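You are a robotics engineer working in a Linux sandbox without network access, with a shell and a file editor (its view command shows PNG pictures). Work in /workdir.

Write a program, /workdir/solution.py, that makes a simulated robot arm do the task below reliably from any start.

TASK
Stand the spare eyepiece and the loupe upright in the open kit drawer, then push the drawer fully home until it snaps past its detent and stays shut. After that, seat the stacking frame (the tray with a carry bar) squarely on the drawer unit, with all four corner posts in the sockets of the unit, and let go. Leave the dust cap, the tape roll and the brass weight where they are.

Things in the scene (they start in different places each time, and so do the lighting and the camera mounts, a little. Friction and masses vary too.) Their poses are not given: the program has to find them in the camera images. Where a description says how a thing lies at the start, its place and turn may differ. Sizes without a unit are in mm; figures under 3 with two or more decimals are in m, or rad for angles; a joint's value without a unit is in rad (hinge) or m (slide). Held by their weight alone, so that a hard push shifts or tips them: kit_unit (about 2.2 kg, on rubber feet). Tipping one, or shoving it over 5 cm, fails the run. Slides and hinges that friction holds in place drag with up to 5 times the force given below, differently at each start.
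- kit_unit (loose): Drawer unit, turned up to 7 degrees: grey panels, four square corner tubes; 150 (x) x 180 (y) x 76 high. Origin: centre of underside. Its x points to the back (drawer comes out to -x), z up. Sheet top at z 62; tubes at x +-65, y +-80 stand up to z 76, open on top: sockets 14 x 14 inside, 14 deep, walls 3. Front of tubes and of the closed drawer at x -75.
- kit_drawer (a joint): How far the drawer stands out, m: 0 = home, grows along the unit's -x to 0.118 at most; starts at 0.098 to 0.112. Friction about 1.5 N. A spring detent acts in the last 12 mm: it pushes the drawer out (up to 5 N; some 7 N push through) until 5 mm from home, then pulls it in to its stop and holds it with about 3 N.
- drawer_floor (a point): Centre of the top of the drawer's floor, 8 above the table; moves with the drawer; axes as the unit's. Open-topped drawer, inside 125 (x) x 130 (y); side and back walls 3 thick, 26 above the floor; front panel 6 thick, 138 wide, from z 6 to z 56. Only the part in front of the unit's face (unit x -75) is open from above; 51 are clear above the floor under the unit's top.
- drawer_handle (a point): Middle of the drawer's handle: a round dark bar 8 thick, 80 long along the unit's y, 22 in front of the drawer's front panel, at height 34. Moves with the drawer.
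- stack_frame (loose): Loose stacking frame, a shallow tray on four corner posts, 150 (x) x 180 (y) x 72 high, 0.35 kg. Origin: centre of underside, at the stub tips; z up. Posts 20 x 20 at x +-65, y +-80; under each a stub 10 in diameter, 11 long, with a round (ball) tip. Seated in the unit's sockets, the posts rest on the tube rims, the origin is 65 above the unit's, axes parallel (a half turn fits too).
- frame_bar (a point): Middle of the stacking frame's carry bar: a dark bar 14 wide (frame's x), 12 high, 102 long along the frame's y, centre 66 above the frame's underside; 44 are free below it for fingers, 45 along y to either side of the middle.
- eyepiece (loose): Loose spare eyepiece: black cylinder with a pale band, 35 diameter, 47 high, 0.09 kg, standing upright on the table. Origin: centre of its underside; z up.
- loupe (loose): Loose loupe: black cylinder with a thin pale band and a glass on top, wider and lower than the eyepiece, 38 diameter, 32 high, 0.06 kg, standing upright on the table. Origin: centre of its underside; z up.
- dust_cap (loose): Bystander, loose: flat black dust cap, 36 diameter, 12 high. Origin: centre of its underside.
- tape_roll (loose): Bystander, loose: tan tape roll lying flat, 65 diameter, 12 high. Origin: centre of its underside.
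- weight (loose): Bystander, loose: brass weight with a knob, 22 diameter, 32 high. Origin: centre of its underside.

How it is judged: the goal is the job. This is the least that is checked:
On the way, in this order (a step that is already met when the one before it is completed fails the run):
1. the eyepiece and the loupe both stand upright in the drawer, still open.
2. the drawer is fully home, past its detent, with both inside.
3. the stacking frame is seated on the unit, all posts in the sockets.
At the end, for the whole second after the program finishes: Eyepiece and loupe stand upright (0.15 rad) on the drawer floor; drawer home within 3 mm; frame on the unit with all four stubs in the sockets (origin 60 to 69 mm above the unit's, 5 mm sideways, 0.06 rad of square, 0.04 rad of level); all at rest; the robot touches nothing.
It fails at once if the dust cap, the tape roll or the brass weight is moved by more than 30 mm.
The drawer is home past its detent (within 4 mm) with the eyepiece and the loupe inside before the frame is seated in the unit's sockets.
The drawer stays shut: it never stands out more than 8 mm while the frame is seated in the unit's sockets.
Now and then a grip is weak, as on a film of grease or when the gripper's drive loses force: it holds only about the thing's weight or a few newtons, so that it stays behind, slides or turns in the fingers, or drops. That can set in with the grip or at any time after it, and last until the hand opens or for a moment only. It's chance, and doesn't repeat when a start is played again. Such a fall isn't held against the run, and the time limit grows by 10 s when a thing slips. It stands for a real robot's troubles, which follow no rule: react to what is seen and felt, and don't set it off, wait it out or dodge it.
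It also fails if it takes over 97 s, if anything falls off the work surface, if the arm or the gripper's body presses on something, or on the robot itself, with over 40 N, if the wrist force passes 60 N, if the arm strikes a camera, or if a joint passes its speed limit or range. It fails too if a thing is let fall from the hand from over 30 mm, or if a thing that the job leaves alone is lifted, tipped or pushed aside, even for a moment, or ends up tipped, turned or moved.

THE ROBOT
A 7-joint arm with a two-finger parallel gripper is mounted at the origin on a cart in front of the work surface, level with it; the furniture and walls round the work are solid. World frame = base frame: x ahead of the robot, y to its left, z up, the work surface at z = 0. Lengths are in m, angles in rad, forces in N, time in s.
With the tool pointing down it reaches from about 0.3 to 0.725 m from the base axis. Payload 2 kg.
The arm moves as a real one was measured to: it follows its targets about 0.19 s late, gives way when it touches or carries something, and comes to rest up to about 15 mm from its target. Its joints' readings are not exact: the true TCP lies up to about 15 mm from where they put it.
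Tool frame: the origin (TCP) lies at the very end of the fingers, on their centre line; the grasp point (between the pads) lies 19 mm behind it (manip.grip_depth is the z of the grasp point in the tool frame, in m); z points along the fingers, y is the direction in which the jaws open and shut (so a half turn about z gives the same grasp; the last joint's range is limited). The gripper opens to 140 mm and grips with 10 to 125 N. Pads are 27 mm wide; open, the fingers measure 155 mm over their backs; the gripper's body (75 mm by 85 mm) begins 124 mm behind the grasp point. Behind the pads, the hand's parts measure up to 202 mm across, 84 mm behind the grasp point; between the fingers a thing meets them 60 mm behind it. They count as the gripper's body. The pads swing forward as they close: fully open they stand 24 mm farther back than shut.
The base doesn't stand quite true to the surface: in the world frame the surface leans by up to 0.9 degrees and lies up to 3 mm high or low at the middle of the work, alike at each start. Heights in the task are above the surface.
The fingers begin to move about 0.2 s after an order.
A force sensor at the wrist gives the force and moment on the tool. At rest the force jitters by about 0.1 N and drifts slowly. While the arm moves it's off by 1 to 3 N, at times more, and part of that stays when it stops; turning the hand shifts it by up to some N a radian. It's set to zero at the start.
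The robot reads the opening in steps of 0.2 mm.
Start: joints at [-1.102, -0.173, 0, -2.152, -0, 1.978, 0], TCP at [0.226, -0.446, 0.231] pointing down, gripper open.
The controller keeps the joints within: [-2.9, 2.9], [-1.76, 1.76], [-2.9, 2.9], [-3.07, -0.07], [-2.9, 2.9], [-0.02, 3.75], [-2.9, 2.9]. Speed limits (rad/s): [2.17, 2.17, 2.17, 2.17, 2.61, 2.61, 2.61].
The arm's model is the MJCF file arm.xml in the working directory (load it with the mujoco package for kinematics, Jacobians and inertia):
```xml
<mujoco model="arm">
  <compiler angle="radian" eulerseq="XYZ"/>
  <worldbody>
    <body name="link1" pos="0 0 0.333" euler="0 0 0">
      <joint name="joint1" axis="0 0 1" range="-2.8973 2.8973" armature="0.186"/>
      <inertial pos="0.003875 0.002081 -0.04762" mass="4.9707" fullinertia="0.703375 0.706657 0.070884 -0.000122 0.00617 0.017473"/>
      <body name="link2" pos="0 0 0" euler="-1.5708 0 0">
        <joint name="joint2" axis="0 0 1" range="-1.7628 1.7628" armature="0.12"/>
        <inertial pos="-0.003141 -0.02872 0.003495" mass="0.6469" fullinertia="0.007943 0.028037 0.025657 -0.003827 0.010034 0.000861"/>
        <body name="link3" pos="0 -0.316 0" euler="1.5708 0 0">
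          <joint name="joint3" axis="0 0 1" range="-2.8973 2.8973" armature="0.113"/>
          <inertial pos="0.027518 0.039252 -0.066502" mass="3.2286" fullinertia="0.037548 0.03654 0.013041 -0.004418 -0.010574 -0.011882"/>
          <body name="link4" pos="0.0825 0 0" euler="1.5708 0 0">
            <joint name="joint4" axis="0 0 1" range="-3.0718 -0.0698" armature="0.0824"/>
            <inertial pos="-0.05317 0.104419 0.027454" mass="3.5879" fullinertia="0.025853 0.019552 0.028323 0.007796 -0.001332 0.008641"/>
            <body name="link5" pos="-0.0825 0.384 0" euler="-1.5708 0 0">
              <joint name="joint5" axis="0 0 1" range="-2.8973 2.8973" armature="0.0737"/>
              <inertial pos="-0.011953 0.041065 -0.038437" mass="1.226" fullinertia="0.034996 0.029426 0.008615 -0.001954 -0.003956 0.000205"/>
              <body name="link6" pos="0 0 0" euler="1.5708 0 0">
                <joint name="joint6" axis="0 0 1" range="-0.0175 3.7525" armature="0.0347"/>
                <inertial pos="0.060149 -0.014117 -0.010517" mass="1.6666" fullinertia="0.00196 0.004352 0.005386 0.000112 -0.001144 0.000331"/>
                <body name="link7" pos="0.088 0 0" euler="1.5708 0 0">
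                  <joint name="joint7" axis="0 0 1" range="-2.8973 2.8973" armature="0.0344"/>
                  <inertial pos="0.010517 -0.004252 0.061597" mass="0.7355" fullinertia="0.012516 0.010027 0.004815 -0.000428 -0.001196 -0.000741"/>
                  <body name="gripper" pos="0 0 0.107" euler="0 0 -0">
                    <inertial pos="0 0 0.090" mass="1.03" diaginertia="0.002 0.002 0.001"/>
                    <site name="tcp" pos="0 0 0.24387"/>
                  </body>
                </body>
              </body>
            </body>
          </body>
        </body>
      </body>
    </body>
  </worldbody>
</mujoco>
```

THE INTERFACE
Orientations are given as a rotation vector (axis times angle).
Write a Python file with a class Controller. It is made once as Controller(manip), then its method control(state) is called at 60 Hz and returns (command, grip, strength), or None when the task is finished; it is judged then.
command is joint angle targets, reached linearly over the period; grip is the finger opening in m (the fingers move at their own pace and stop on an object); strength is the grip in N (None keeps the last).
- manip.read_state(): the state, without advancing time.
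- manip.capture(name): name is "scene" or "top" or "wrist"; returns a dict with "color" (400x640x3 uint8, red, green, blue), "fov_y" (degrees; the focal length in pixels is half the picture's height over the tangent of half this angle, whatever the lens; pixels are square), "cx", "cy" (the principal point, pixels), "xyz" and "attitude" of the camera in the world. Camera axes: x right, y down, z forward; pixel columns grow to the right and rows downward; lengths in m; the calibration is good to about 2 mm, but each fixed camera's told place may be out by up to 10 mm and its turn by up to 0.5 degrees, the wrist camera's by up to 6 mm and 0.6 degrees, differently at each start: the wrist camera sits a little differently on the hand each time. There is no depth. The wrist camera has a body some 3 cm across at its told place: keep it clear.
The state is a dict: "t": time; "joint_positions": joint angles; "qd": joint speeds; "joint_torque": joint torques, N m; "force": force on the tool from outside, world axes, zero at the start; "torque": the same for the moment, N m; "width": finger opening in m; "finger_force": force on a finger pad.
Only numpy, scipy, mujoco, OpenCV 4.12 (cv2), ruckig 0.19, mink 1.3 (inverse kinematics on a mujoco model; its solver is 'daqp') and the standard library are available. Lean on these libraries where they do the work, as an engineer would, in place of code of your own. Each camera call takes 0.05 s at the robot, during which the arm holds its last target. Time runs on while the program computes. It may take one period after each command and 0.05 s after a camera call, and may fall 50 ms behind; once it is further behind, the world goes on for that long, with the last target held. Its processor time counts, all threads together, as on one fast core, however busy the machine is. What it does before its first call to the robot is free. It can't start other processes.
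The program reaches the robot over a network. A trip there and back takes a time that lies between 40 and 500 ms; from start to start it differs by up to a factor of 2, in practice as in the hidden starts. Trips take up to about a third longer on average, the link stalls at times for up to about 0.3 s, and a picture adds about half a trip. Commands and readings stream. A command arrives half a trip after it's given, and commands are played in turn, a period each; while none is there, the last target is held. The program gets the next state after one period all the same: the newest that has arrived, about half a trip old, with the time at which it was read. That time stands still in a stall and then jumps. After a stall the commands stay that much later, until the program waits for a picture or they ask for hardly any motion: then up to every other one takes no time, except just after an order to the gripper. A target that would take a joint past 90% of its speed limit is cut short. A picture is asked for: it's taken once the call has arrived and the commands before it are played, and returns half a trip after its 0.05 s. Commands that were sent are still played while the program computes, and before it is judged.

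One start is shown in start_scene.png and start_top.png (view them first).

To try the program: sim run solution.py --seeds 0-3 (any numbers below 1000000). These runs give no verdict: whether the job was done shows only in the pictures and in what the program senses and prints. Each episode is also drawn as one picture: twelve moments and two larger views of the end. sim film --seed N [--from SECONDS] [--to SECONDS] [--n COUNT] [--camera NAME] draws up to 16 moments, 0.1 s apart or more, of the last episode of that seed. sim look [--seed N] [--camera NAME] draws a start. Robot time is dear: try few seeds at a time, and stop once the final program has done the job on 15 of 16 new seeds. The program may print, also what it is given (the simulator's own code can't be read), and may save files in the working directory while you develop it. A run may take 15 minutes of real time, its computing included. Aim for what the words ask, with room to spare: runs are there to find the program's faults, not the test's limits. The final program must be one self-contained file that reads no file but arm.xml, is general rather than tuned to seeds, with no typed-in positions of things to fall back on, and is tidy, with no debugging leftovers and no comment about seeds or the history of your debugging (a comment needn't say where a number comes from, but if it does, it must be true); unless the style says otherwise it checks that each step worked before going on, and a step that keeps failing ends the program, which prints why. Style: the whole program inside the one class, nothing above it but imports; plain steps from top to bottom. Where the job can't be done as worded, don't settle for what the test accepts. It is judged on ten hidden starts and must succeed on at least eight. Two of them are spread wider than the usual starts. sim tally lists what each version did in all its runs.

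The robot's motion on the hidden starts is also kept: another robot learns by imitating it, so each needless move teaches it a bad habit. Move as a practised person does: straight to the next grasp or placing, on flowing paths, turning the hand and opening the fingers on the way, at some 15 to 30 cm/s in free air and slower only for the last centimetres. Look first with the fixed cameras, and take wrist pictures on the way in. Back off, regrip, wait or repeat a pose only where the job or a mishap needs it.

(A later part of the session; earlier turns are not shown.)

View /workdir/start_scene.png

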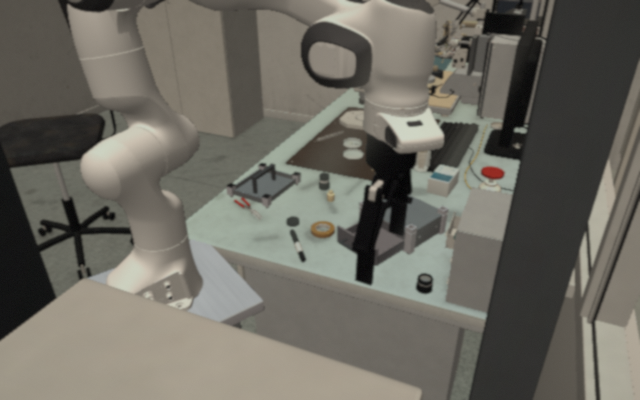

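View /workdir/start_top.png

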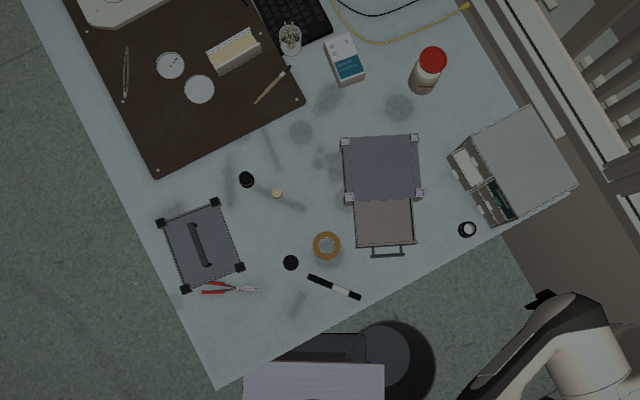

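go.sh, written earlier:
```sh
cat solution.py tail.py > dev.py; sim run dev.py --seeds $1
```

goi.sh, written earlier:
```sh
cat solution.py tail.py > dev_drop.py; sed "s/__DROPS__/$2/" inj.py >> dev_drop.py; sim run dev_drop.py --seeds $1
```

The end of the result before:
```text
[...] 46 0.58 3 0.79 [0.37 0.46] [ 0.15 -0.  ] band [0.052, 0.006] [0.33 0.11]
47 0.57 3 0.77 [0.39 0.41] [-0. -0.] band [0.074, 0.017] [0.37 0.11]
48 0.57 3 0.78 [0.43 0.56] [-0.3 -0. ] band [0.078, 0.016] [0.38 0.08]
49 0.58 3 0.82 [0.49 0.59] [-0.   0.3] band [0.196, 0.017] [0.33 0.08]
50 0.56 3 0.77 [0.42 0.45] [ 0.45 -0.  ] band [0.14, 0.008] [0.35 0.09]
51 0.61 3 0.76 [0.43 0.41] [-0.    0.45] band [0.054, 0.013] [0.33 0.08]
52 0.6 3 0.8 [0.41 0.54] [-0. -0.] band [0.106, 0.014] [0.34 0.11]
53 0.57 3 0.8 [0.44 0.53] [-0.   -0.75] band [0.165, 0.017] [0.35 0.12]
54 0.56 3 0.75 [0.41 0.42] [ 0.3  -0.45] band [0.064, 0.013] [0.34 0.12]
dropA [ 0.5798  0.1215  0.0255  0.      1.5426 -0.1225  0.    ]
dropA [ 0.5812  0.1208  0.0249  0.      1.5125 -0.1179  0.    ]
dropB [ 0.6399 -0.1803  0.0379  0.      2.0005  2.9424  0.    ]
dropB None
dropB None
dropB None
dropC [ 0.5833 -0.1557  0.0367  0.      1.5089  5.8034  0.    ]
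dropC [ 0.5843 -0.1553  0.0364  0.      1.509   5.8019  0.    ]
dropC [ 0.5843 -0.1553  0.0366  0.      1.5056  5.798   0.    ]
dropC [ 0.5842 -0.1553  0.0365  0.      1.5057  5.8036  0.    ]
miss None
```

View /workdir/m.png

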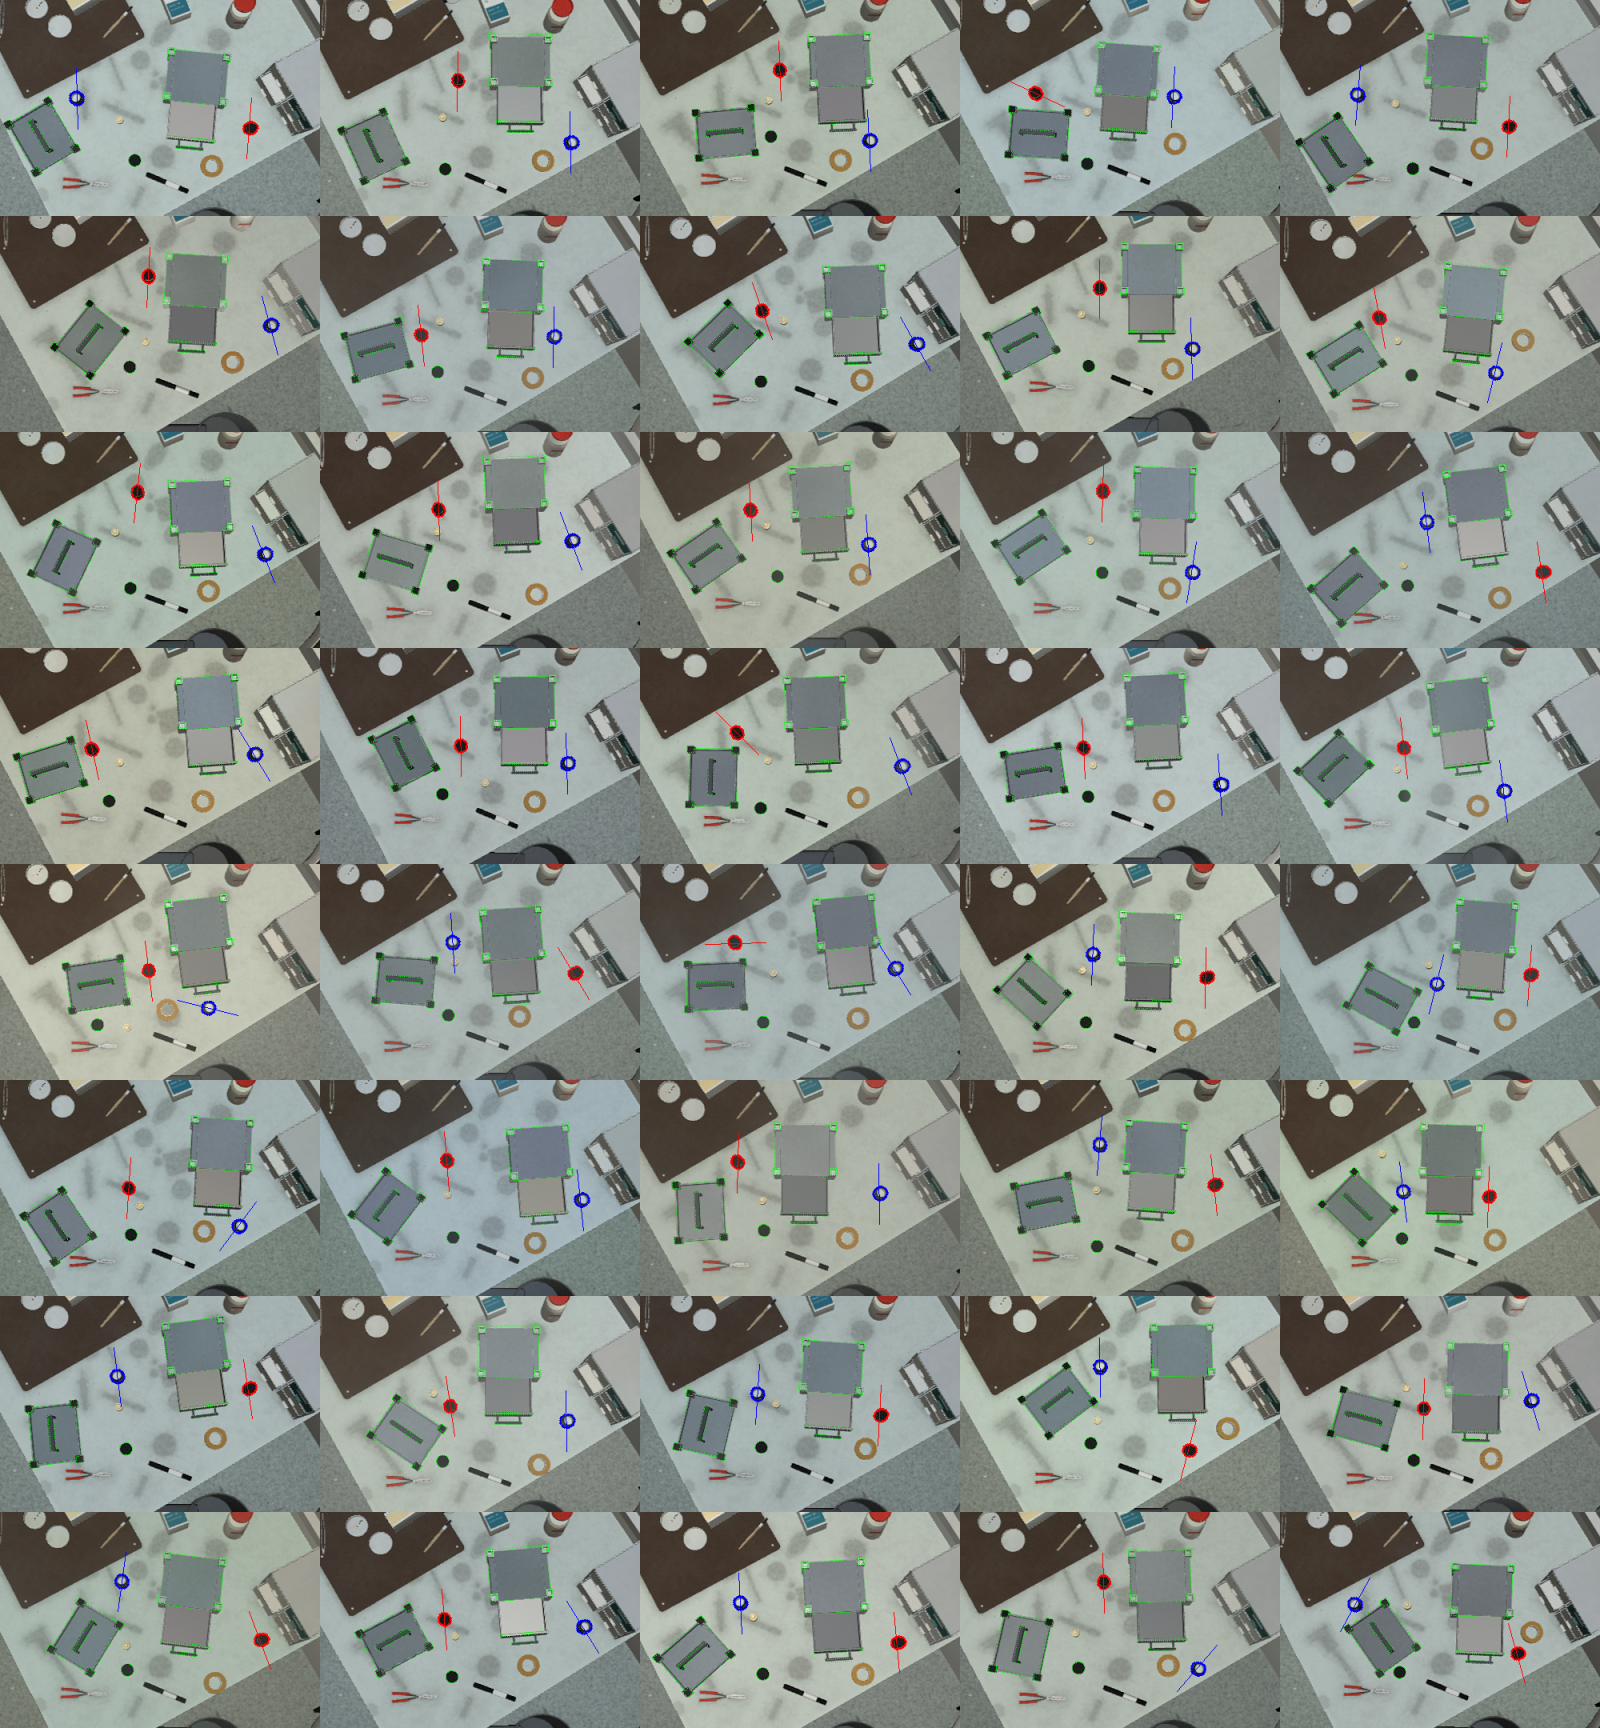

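```bash
cd /workdir && cat -n solution.py | sed -n 1,480p
```

```bash
cd /workdir && cat -n solution.py | sed -n 481,1000p
```

```bash
cd /workdir && cat go.sh goi.sh tail.py t.py; sim tally
```

```text
     1	from collections import deque
     2	from copy import deepcopy
     3	from itertools import product
     4	from types import SimpleNamespace
     5	
     6	import cv2
     7	import mink
     8	import mujoco
     9	import numpy as np
    10	import ruckig
    11	from scipy.spatial.transform import Rotation
    12	
    13	
    14	class Controller:
    15	    """Stows two optics in the kit drawer, shuts it and seats the stacking frame on the unit.
    16	
    17	    A hand pose is (x, y, z, yaw, lean, cant): lean is about the line of the jaws, cant across it.
    18	    A thing's pose is (x, y, z, roll, pitch, yaw, slide): slide is how far the drawer stands out.
    19	    The steps are generators that yield once per control period.
    20	    """
    21	
    22	    class Mishap(Exception):
    23	        """Something went wrong that another try may put right."""
    24	
    25	    RATE = 60
    26	    MID_REACH = 0.52
    27	    FAST, BRISK, SLOW = 0.27, 0.19, 0.05
    28	    TOP_SPEED = 0.85 * np.array([2.17] * 4 + [2.61] * 3)
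    29	    HAND_DOWN = np.diag([1.0, -1.0, -1.0])
    30	    POSE_PARTS = ("x", "y", "z", "roll", "pitch", "yaw", "slide")
    31	
    32	    # The arm acts as springs and dampers at its joints and flange, with dry friction and a bias torque.
    33	    JOINT_SPRING, FLANGE_SPRING = np.diag([40, 30, 50, 25, 35, 25, 10]), np.diag([400] * 3 + [15] * 3)
    34	    JOINT_DAMPER, FLANGE_DAMPER = np.diag([4, 6, 5, 5, 3, 2, 1]), np.diag([37] * 3 + [2] * 3)
    35	    FRICTION = np.array([0.72, 0.45, 0.6, 0.85, 0.7, 0.55, 0.38])
    36	    BIAS = np.array([0.13, -0.5, 0.05, 0.77, 0, 0.11, 0.02])
    37	    GRAVITY_SHARE = np.array([0, 0.02, 0, 0, 0, 0, 0])
    38	
    39	    # The outlines of the round things, as rings of (height, radius).
    40	    ROUND = {"eyepiece": [(0, 0.0175), (0.018, 0.0175), (0.044, 0.015)],
    41	             "loupe": [(0, 0.019), (0.012, 0.019), (0.029, 0.0175)],
    42	             "dust cap": [(0, 0.018), (0.012, 0.018)]}
    43	    # A lying optic shows two black sections, each given from its outer end to the pale band.
    44	    SECTIONS = {"eyepiece": [[(0, 0.0175), (0.0185, 0.0175), (0.0245, 0.015)], [(0.0465, 0.015), (0.033, 0.015)]],
    45	                "loupe": [[(0, 0.019), (0.013, 0.019), (0.017, 0.0175)], [(0.0315, 0.017), (0.0205, 0.0175)]]}
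    46	
    47	    def __init__(self, manip):
    48	        cv2.setNumThreads(1)
    49	        self.manip = manip
    50	        self.model = mujoco.MjModel.from_xml_path("arm.xml")
    51	        self.model.joint("joint4").range[1] = -0.6  # keeps the elbow from locking straight
    52	        self.data = mujoco.MjData(self.model)
    53	        self.arm = mink.Configuration(self.model)
    54	        self.reach_task = mink.FrameTask("tcp", "site", position_cost=1.0, orientation_cost=0.3)
    55	        self.elbow_task = mink.PostureTask(self.model, cost=[0, 0, 0.05, 0, 0, 0, 0])
    56	        self.elbow_task.set_target(np.zeros(7))
    57	        self.limits = [mink.ConfigurationLimit(self.model, min_distance_from_limits=0.05)]
    58	
    59	        self.state = manip.read_state()
    60	        self.arm.update(self.state["joint_positions"])
    61	        self.command = self.arm.q
    62	        tcp, rot = self.hand()
    63	        self.parked = self.pose(tcp, self.heading(rot))
    64	        self.goal, self.velocity = self.parked.copy(), np.zeros(6)
    65	        self.opening, self.strength = self.state["width"], 40
    66	        self.planned = deque([self.solve_joints()] * self.RATE, maxlen=self.RATE)
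    67	        self.forces = deque(maxlen=4)
    68	        self.lag, self.usual_lag = 12.0, self.RATE
    69	        self.drag, self.trim, self.load = np.zeros(7), np.zeros(7), np.zeros(3)
    70	        self.touching = self.stalled = False
    71	
    72	        self.held_width = self.grip_height = 0.0
    73	        self.things, self.cap_in_doubt = {}, False
    74	        self.top_error, self.table = np.zeros(3), 0.0
    75	        self.top = self.latest = self.mount = self.mount_error = None
    76	        self.steps = self.job()
    77	
    78	    def control(self, state):
    79	        self.stalled, self.state, before = state["t"] <= self.state["t"], state, self.goal
    80	        self.forces.append(np.linalg.norm(state["force"]))
    81	        try:
    82	            next(self.steps)
    83	        except StopIteration:
    84	            return None
    85	        except RuntimeError as why:
    86	            print(f"Stopped: {why}.")
    87	            return None
    88	        self.velocity = (self.goal - before) * self.RATE
    89	        return self.joint_command(), self.opening, self.strength
    90	
    91	    # ------------------------------------------------------------------ the job
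    92	
    93	    def job(self):
    94	        self.survey()
    95	        self.calibrate_wrist_camera()
    96	        first, second = sorted(("eyepiece", "loupe"), key=lambda name: self.things[name][1])
    97	        yield from self.attempt(f"stow the {first}", self.stow, first, second)
    98	        yield from self.attempt(f"stow the {second}", self.stow, second, first)
    99	        if not self.still_stands(first):
   100	            yield from self.attempt(f"stow the {first} again", self.stow, first, second)
   101	        yield from self.attempt("shut the drawer", self.shut_drawer)
   102	        yield from self.attempt("seat the frame", self.stack_frame)
   103	        print("Done: both optics stand in the shut drawer and the frame is seated.")
   104	
   105	    def attempt(self, what, step, *args):
   106	        """Run a step until it works; a step that keeps failing ends the job."""
   107	        for _ in range(5):
   108	            try:
   109	                return (yield from step(*args))
   110	            except self.Mishap as mishap:
   111	                print(f"Trying to {what}, at {self.state['t']:.1f} s: {mishap}.")
   112	                self.touching, self.load = False, np.zeros(3)
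   113	        raise RuntimeError(f"could not {what}")
   114	
   115	    def survey(self):
   116	        """Find the unit, the frame and the round things in the top picture."""
   117	        view = self.top = self.view(self.manip.capture("top"))
   118	        opened = self.options(yaw=np.arange(-0.24, 0.25, 0.06), slide=[0.105])
   119	        self.things["unit"] = self.find_from_top(view, "unit", opened)
   120	        self.things["frame"] = self.find_from_top(view, "frame", self.options(yaw=np.arange(0, np.pi, 0.09)))
   121	        discs = self.find_discs(view)
   122	        discs.sort(key=lambda fits: self.glass(view, fits["loupe"][0]))
   123	        if len(discs) < 2 or self.glass(view, discs[-1]["loupe"][0]) < 0.15:
   124	            raise RuntimeError("the optics are not in the top picture")
   125	        self.things["loupe"] = discs.pop()["loupe"][0]
   126	        discs = sorted(discs, key=lambda fits: -max(fits["eyepiece"][1], fits["dust cap"][1]))[:2]
   127	        # Of the two black discs, the eyepiece shows a sliver of its band and has the longer outline.
   128	        discs.sort(key=lambda fits: 0.2 * (fits["dust cap"][1] - fits["eyepiece"][1]) - self.band(view, fits["dust cap"][0]))
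   129	        for name, fits in zip(("eyepiece", "dust cap"), discs):
   130	            self.things[name] = fits[name][0]
   131	        self.cap_in_doubt = "dust cap" in self.things
   132	
   133	    def calibrate_wrist_camera(self):
   134	        """The fingertips show how far the wrist camera sits from its told place."""
   135	        view = self.view(self.manip.capture("wrist"))
   136	        tcp, rot = self.hand()
   137	        upright = rot @ self.HAND_DOWN
   138	        view.xyz, view.rot = (view.xyz - tcp) @ upright, upright.T @ view.rot
   139	        self.mount = view.xyz, view.rot
   140	        expected = self.parts(z=self.swing(self.state["width"]), slide=self.state["width"])
   141	        pads, score = self.locate(view, "pads", expected, 0.012, self.parts(x=0.005, y=0.005, z=0.005, yaw=0.01),
   142	                                  self.options(z=(-0.004, 0, 0.004)))
   143	        self.mount_error = (pads - expected)[:3] * (score > 0.3)
   144	
   145	    # ------------------------------------------------------------------ the optics
   146	
   147	    def stow(self, name, other):
   148	        if not self.held_width:
   149	            yield from self.find_optic(name)
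   150	            yield from self.stand_up(name)
   151	            if self.in_drawer(name):
   152	                return
   153	            thing = self.things[name]
   154	            grip = self.pose(thing[:3] + [0, 0, 0.01], self.grasp_yaw(thing, self.goal[3]))
   155	            yield from self.pick(name, grip, self.girth(name), 0.026)
   156	            self.grip_height = self.hand()[0][2] - thing[2]
   157	        yield from self.place_optic(name, other)
   158	        yield from self.find_optic(name)
   159	        if self.lying(self.things[name]) or not self.in_drawer(name):
   160	            raise self.Mishap("it does not stand in the drawer")
   161	
   162	    def find_optic(self, name):
   163	        """Go over the place where the optic should be and see it from there; if it has strayed, follow it."""
   164	        spread = self.parts(x=0.02, y=0.02, z=0.008)
   165	        for _ in range(4):
   166	            guess = self.things[name]
   167	            if self.in_drawer(name):
   168	                yield from self.travel(self.pose(guess[:3] + [0, 0, 0.11], self.goal[3]), max(self.opening, 0.058))
   169	            else:
   170	                yaw = self.grasp_yaw(guess, self.drawer_yaw())
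   171	                yield from self.travel(self.pose(guess[:3] + [0, 0, 0.13], yaw), 0.09)
   172	            view = self.look()
   173	            thing, score = self.locate(view, name, guess, 0.05, spread, self.options(), peaks=2)
   174	            if name == "eyepiece" and self.cap_in_doubt:
   175	                self.cap_in_doubt = False
   176	                if self.fit(view, "dust cap", thing, spread)[1] > score + 0.1:
   177	                    self.things[name], self.things["dust cap"] = self.things["dust cap"], guess
   178	                    continue
   179	            if score < 0.55 or self.lying(thing) or not self.plausible(view, name, thing):
   180	                thing = self.hunt(view, name, guess, 0.2)
   181	            if thing is None:
   182	                yield from self.travel(self.parked, 0.09)
   183	                thing = self.hunt(self.look_from_top(), name, self.parts(x=self.MID_REACH, z=self.table), 0.45)
   184	            if thing is None:
   185	                break
   186	            self.record(name, thing)
   187	            if np.linalg.norm(thing[:2] - self.goal[:2]) < 0.06:
   188	                return
   189	        raise RuntimeError(f"the {name} is not to be found")
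   190	
   191	    def place_optic(self, name, other):
   192	        yaw = self.drawer_yaw()
   193	        yield from self.carry(name, self.pose(self.slot(other) + [0, 0, self.grip_height + 0.083], yaw))
   194	        self.find_unit(self.look(), 0.04, self.options(z=np.arange(-0.008, 0.013, 0.004)))
   195	        self.check_grip(name)
   196	        down = self.pose(self.slot(other) + [0, 0, self.grip_height - 0.001], yaw)
   197	        yield from self.carry(name, self.above(down, 0.008), (down, self.SLOW), then_opening=0.058)
   198	        yield from self.release()
   199	        self.things[name] = np.r_[self.slot(other), self.things["unit"][3:6], 0]
   200	
   201	    def slot(self, other):
   202	        """A free standing place in the drawer, in the middle of the part that is open from above."""
   203	        unit, y = self.things["unit"], -0.031
   204	        if self.in_drawer(other):
   205	            taken = self.local(unit, self.things[other][:3])[1]
   206	            y = -np.copysign(np.clip(0.06 - abs(taken), 0.031, 0.041), taken)
   207	        return self.place(unit, [-0.072 - unit[6] / 2, y, 0.008])
   208	
   209	    def stand_up(self, name):
   210	        """If the optic has fallen over, lay it across the arm's reach in a clear place and turn it upright there."""
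   211	        for _ in range(4):
   212	            if not self.lying(self.things[name]):
   213	                return
   214	            thing, place = self.things[name], self.clear_place()
   215	            if np.linalg.norm(self.middle(thing)[:2] - place[:2]) < 0.02 and abs(np.cos(thing[5])) < 0.35:
   216	                yield from self.turn_upright(name)
   217	            else:
   218	                yield from self.lay_out(name, place)
   219	            yield from self.find_optic(name)
   220	        if self.lying(self.things[name]):
   221	            raise RuntimeError(f"the {name} keeps falling over")
   222	
   223	    def lay_out(self, name, place):
   224	        thing, radius = self.things[name], self.girth(name) / 2
   225	        grip, width = self.lying_grip(name)
   226	        yield from self.pick(name, grip, width, 0.012)
   227	        if self.in_drawer(name):
   228	            unit = self.things["unit"]
   229	            under_top = max(self.local(unit, self.middle(thing))[0] + 0.11, 0)
   230	            yield from self.carry(name, self.pose(grip[:3] - under_top * self.turn(unit)[:, 0] + [0, 0, 0.004], grip[3]))
   231	        yaw = self.nearest_yaw(grip[3] + np.pi / 2 - thing[5], place)
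   232	        offset = Rotation.from_euler("z", yaw - grip[3]).apply(grip[:3] - self.middle(thing))
   233	        down = self.pose(place + [0, 0, radius + 0.022 * abs(np.cos(thing[4]))] + offset, yaw)
   234	        yield from self.carry(name, self.above(down, 0.095))
   235	        yield from self.carry(name, self.above(down, 0.01), (down, self.SLOW), then_opening=width + 0.024)
   236	        yield from self.release()
   237	        laid = self.parts(pitch=np.pi / 2, yaw=thing[5] + yaw - grip[3])
   238	        laid[:3] = place + [0, 0, radius] - self.middle(laid)
   239	        self.things[name] = laid
   240	
   241	    def lying_grip(self, name):
   242	        """A grip from above and its width: across the optic's middle if the fingers have room, else wherever they do."""
   243	        thing, girth, length = self.things[name], self.girth(name), self.SECTIONS[name][1][0][0]
   244	        level = self.support(self.middle(thing), below_top=self.in_drawer(name))
   245	        grips = [(abs(along - 0.022) + 0.03 * abs(skew), along, 0, skew, girth)
   246	                 for along, skew in product(np.arange(0, length, 0.002), np.arange(-0.45, 0.46, 0.15))]
   247	        grips += [(0.05 + abs(aside), length / 2, aside, np.pi / 2, length) for aside in np.arange(-0.016, 0.017, 0.004)]
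   248	        for _, along, aside, skew, width in sorted(grips):
   249	            grip = self.pose(self.place(thing, [0.008, aside, along]), self.nearest_yaw(thing[5] + skew, thing))
   250	            corners = list(product((-0.0155, 0.0155), np.array([-1, -0.6, 0.6, 1]) * (width / 2 + 0.0155), [0]))
   251	            corners = self.place(np.r_[grip[:3], 0, 0, grip[3], 0], corners)
   252	            if all(self.support(corner) < level + 0.005 for corner in corners):
   253	                return grip, width
   254	        raise RuntimeError(f"the {name} lies where the fingers cannot get at it")
   255	
   256	    def turn_upright(self, name):
   257	        """Grip the lying optic aslant from its top end, then lean the hand as far the other way."""
   258	        thing = self.things[name]
   259	        yaw, middle = self.nearest_yaw(thing[5], thing), self.middle(thing)
   260	        lean, foot = np.copysign(np.pi / 4, np.cos(yaw - thing[5])), middle - [0, 0, self.girth(name) / 2]
   261	
   262	        def aslant(point, lean):
   263	            return self.pose(point + Rotation.from_euler("ZY", [yaw, lean]).apply([0, 0, -0.004]), yaw, lean)
   264	
   265	        yield from self.pick(name, aslant(middle, lean), self.girth(name), 0.026)
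   266	        yield from self.carry(name, aslant(foot + [0, 0, 0.04], 0), (aslant(foot + [0, 0, 0.034], -lean), self.BRISK),
   267	                              (aslant(foot + [0, 0, 0.022], -lean), self.SLOW), then_opening=0.07)
   268	        yield from self.release()
   269	        self.things[name] = np.r_[foot, 0, 0, 0, 0]
   270	
   271	    def girth(self, name):
   272	        return 2 * self.ROUND[name][0][1]
   273	
   274	    def middle(self, optic):
   275	        return self.place(optic, [0, 0, 0.022])
   276	
   277	    @staticmethod
   278	    def lying(optic):
   279	        return optic[4] > 0.6
   280	
   281	    def in_drawer(self, name):
   282	        unit = self.things["unit"]
   283	        x, y, z = self.local(unit, self.middle(self.things[name]))
   284	        return -0.069 - unit[6] < x < -0.05 and abs(y) < 0.065 and z < 0.05
   285	
   286	    def still_stands(self, name):
   287	        spread = self.parts(x=0.01, y=0.01, z=0.003)
   288	        return self.locate(self.latest, name, self.things[name], 0.015, spread, self.options())[1] > 0.5
   289	
   290	    # ------------------------------------------------------------------ the drawer
   291	
   292	    def shut_drawer(self):
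   293	        """Push through the detent in one go and stop at home: slow or hard pushing shoves the whole unit."""
   294	        unit, yaw = self.things["unit"], self.drawer_yaw()
   295	
   296	        def at_handle(slide, height=0.02):
   297	            """The back of the closed fingers meets the handle when the drawer stands out this far."""
   298	            return self.pose(self.place(unit, [-0.1085 - slide, 0, height]), yaw)
   299	
   300	        def strokes():
   301	            start = unit[6] + 0.018
   302	            yield from self.move((at_handle(start, 0.1), self.FAST), (at_handle(start), self.BRISK),
   303	                                 (at_handle(-0.003), 0.1))
   304	            yield from self.wait(self.lag / self.RATE)
   305	            yield from self.move((at_handle(-0.035), 0.04))
   306	
   307	        home, axis, rest = at_handle(0)[:3], self.turn(unit)[:, 0], self.state["force"]
   308	        self.opening, friction, gap = 0, 0.0, unit[6]
   309	        for _ in strokes():
   310	            planned_gap, gap = (home - self.goal[:3]) @ axis, (home - self.hand()[0]) @ axis
   311	            self.touching = self.goal[2] < home[2] + 0.004
   312	            if self.touching:
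   313	                if gap < 0.0015 or min(self.forces) > 18:
   314	                    break
   315	                if planned_gap > 0.015:
   316	                    friction += 0.12 * (np.clip((rest - self.state["force"]) @ axis, 0, 7.5) - friction)
   317	                detent = 4.0 if 0.004 < planned_gap < 0.015 else 0.0
   318	                self.load = axis * (0.9 * friction + detent)
   319	            yield
   320	        self.touching, self.load, gap = False, np.zeros(3), max(gap, 0)
   321	
   322	        yield from self.move((at_handle(gap + 0.016), self.BRISK), (at_handle(gap + 0.016, 0.13), self.FAST))
   323	        self.things["unit"] = np.r_[unit[:6], gap]
   324	        self.find_unit(self.look(), 0.04, self.options(slide=np.arange(0, 0.04, 0.006)))
   325	        if self.things["unit"][6] > 0.002:
   326	            raise self.Mishap(f"it stands out {1000 * self.things['unit'][6]:.0f} mm")
   327	
   328	    # ------------------------------------------------------------------ the frame
   329	
   330	    def stack_frame(self):
   331	        if not self.held_width:
   332	            yield from self.find_frame()
   333	            if self.frame_is_seated():
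   334	                return
   335	            yield from self.pick_frame()
   336	        yield from self.seat_frame()
   337	        yield from self.find_frame()
   338	        if not self.frame_is_seated():
   339	            raise self.Mishap("it does not sit in the sockets")
   340	
   341	    def find_frame(self):
   342	        """Go over the place where the frame should be and see it from there; if it has strayed, follow it."""
   343	        for _ in range(4):
   344	            guess = self.things["frame"]
   345	            yield from self.travel(self.pose(guess[:3] + [0, 0, 0.135], self.frame_yaw()), 0.06)
   346	            frame, score = self.locate_frame(self.look(), guess)
   347	            if score < 0.42:
   348	                yield from self.travel(self.parked, 0.06)
   349	                fallen = self.options(z=self.table + np.array([0, 0.03, 0.065]), yaw=np.arange(0, np.pi, 0.09))
   350	                self.things["frame"] = self.find_from_top(self.look_from_top(), "frame", fallen)
   351	                continue
   352	            self.things["frame"] = frame
   353	            if np.linalg.norm(frame[:2] - self.goal[:2]) < 0.06:
   354	                return
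   355	        raise RuntimeError("the frame is not to be found")
   356	
   357	    def frame_yaw(self):
   358	        """The grip on the bar that lies on the way to the hand's turn for seating."""
   359	        frame = self.things["frame"]
   360	        return self.nearest_yaw(frame[5] + np.pi / 2, frame, (self.goal[3] + self.things["unit"][5] + np.pi / 2) / 2)
   361	
   362	    def pick_frame(self):
   363	        frame = self.things["frame"]
   364	        yaw = self.nearest_yaw(frame[5] + np.pi / 2, frame)
   365	        grip = self.pose(self.place(frame, [0, 0, 0.044]), yaw, *self.tilt_of(frame, yaw))
   366	        self.strength = 60
   367	        yield from self.pick("frame", grip, 0.014, 0.03)
   368	        self.grip_height = 0.044 + self.hand()[0][2] - grip[2]
   369	
   370	    def seat_frame(self):
   371	        unit = self.things["unit"]
   372	        self.load = np.array([0, 0, 3.4])
   373	
   374	        # Just short of the unit, one picture shows both the leading posts and their sockets.
   375	        yield from self.carry("frame", self.pose(self.place(unit, [0, 0.036, 0.1 + self.grip_height]), unit[5] + np.pi / 2))
   376	        view = self.look()
   377	        hand = view.hand
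   378	        frame, score = self.locate_frame(view, np.r_[hand[:3] - [0, 0, self.grip_height], 0, 0, hand[3] - np.pi / 2, 0])
   379	        self.check_grip("frame")
   380	        if score < 0.3:
   381	            raise self.Mishap("it cannot be seen in the hand")
   382	        self.mask(view, self.place(frame, list(product((-0.077, 0.077), (-0.092, 0.092), (0.011, 0.042)))))
   383	        self.find_unit(view, 0.015, self.options(), trust=0.2)
   384	
   385	        unit = self.things["unit"]
   386	        angles = hand[3] + unit[5] - frame[5], *-self.tilt_of(frame, hand[3])
   387	        swivel = Rotation.from_euler("ZYX", angles) * Rotation.from_euler("Z", -hand[3])
   388	        mouths = self.place(unit, [0, 0, 0.076])
   389	        seated = self.pose(mouths - [0, 0, 0.011] + swivel.apply(hand[:3] - frame[:3]), *angles)
   390	        yield from self.carry("frame", self.above(seated, 0.018))
   391	        yield from self.until(lambda: np.linalg.norm(self.hand()[0][:2] - seated[:2]) < 0.0015, 0.6)
   392	
   393	        # Lower the stubs in and hand the frame's weight over to the unit.
   394	        self.touching = True
   395	        for _ in self.carry("frame", self.goal, (self.above(seated, -0.003), self.SLOW)):
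   396	            self.load[2] = np.interp(self.goal[2] - seated[2], (-0.003, 0.006), (0, 3.4))
   397	            yield
   398	        if not (yield from self.until(lambda: self.hand()[0][2] < seated[2] + 0.004, 1.0)):
   399	            raise self.Mishap("the stubs did not enter the sockets")
   400	        self.opening = 0.06
   401	        yield from self.release()
   402	        self.things["frame"] = unit + self.parts(z=0.065)
   403	
   404	    def frame_is_seated(self):
   405	        unit, frame = self.things["unit"], self.things["frame"]
   406	        x, y, z = self.local(unit, frame[:3])
   407	        skew = abs(np.sin(frame[5] - unit[5]))
   408	        tilt = np.linalg.norm(self.turn(frame)[:, 2] - self.turn(unit)[:, 2])
   409	        return np.hypot(x, y) < 0.008 and abs(z - 0.065) < 0.005 and skew < 0.05 and tilt < 0.05
   410	
   411	    # ------------------------------------------------------------------ choosing poses
   412	
   413	    @staticmethod
   414	    def pose(point, yaw, lean=0.0, cant=0.0):
   415	        return np.r_[point, yaw, lean, cant]
   416	
   417	    @staticmethod
   418	    def above(pose, height):
   419	        return pose + [0, 0, height, 0, 0, 0]
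   420	
   421	    def tilt_of(self, thing, yaw):
   422	        """The lean and cant that square the hand with a thing; none if it is about level."""
   423	        x, y, z = Rotation.from_euler("z", -yaw).apply(self.turn(thing)[:, 2])
   424	        return np.array([np.arctan2(x, z), -np.arcsin(y)]) * (np.hypot(x, y) > 0.06)
   425	
   426	    @staticmethod
   427	    def in_range(yaw, place):
   428	        return abs(np.arctan2(place[1], place[0]) - yaw) < 2.65
   429	
   430	    def nearest_yaw(self, yaw, place, to=None):
   431	        """Of the half turns of yaw that the last joint reaches at a place, the nearest (to the hand's, by default)."""
   432	        turns = [turn for turn in yaw + np.pi * np.arange(-4, 5) if self.in_range(turn, place)]
   433	        return min(turns, key=lambda turn: abs(turn - (self.goal[3] if to is None else to)))
   434	
   435	    def drawer_yaw(self):
   436	        """The hand's turn that puts the jaws along the drawer's slide."""
   437	        return self.nearest_yaw(self.things["unit"][5] + np.pi / 2, self.things["unit"])
   438	
   439	    def grasp_yaw(self, thing, easy):
   440	        """The easy turn of the hand, unless another keeps it much clearer of what stands round the optic."""
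   441	        if self.lying(thing):
   442	            return self.nearest_yaw(thing[5], thing)
   443	        clutter = self.clutter(thing)
   444	        fingers = list(product(np.arange(-0.018, 0.019, 0.004), np.arange(0.028, 0.05, 0.003), [0.03]))
   445	        knuckles = list(product(np.arange(-0.03, 0.031, 0.005), np.arange(0.05, 0.1, 0.005), [0.1]))
   446	
   447	        def cost(yaw):
   448	            sides = [np.r_[thing[:3], 0, 0, turn, 0] for turn in (yaw, yaw + np.pi)]
   449	            near, far = (max(clutter(self.place(side, part)).mean() for side in sides) for part in (fingers, knuckles))
   450	            return near + 3 * max(far - 0.25, 0) + 0.3 * abs(yaw - easy)
   451	
   452	        return min((yaw for yaw in easy + np.arange(-1.5, 1.6, 0.15) if self.in_range(yaw, thing)), key=cost)
   453	
   454	    def clear_place(self):
   455	        """The place on the table with most room for the hand to lean to the left and right."""
   456	        clutter = self.clutter()
   457	        room = np.array(list(product(np.arange(-0.06, 0.061, 0.005), np.arange(-0.12, 0.121, 0.005), [0])))
   458	        weights = np.exp(-np.hypot(room[:, 0] / 0.03, room[:, 1] / 0.04))
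   459	        places = np.array(list(product(np.arange(0.37, 0.6, 0.01), np.arange(-0.04, 0.2, 0.01), [self.table])))
   460	        return min(places, key=lambda place: clutter(place + room) @ weights)
   461	
   462	    def clutter(self, thing=None):
   463	        """A function of world points: 1 where the top picture shows something other than bare table or this thing."""
   464	        view = deepcopy(self.top)
   465	        view.xyz += self.top_error
   466	        edges = cv2.magnitude(cv2.Sobel(view.grey, cv2.CV_32F, 1, 0), cv2.Sobel(view.grey, cv2.CV_32F, 0, 1)) > 0.5
   467	        view.clear = 1 - cv2.dilate(edges.astype(np.float32), np.ones((2, 2)))
   468	        unit, frame = self.things["unit"], self.things["frame"]
   469	        self.mask(view, self.place(unit, list(product((-0.075, 0.075), (-0.09, 0.09), (0, 0.076)))))
   470	        self.mask(view, self.place(unit, list(product((-0.075 - unit[6], 0), (-0.069, 0.069), (0, 0.056)))))
   471	        self.mask(view, self.place(frame, list(product((-0.075, 0.075), (-0.09, 0.09), (0, 0.042)))))
   472	        if thing is not None:
   473	            self.mask(view, self.place(thing, np.vstack([self.ring(0, 0.025), self.ring(0.04, 0.024)])), 1)
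   474	        return lambda points: 1 - self.sample(view.clear, self.project(view, points)[None])[0]
   475	
   476	    # ------------------------------------------------------------------ moving
   477	
   478	    def move(self, *legs, then_opening=None):
   479	        """Run through (pose, speed) legs; each begins as the last one slows, which rounds the corners.
   480
```

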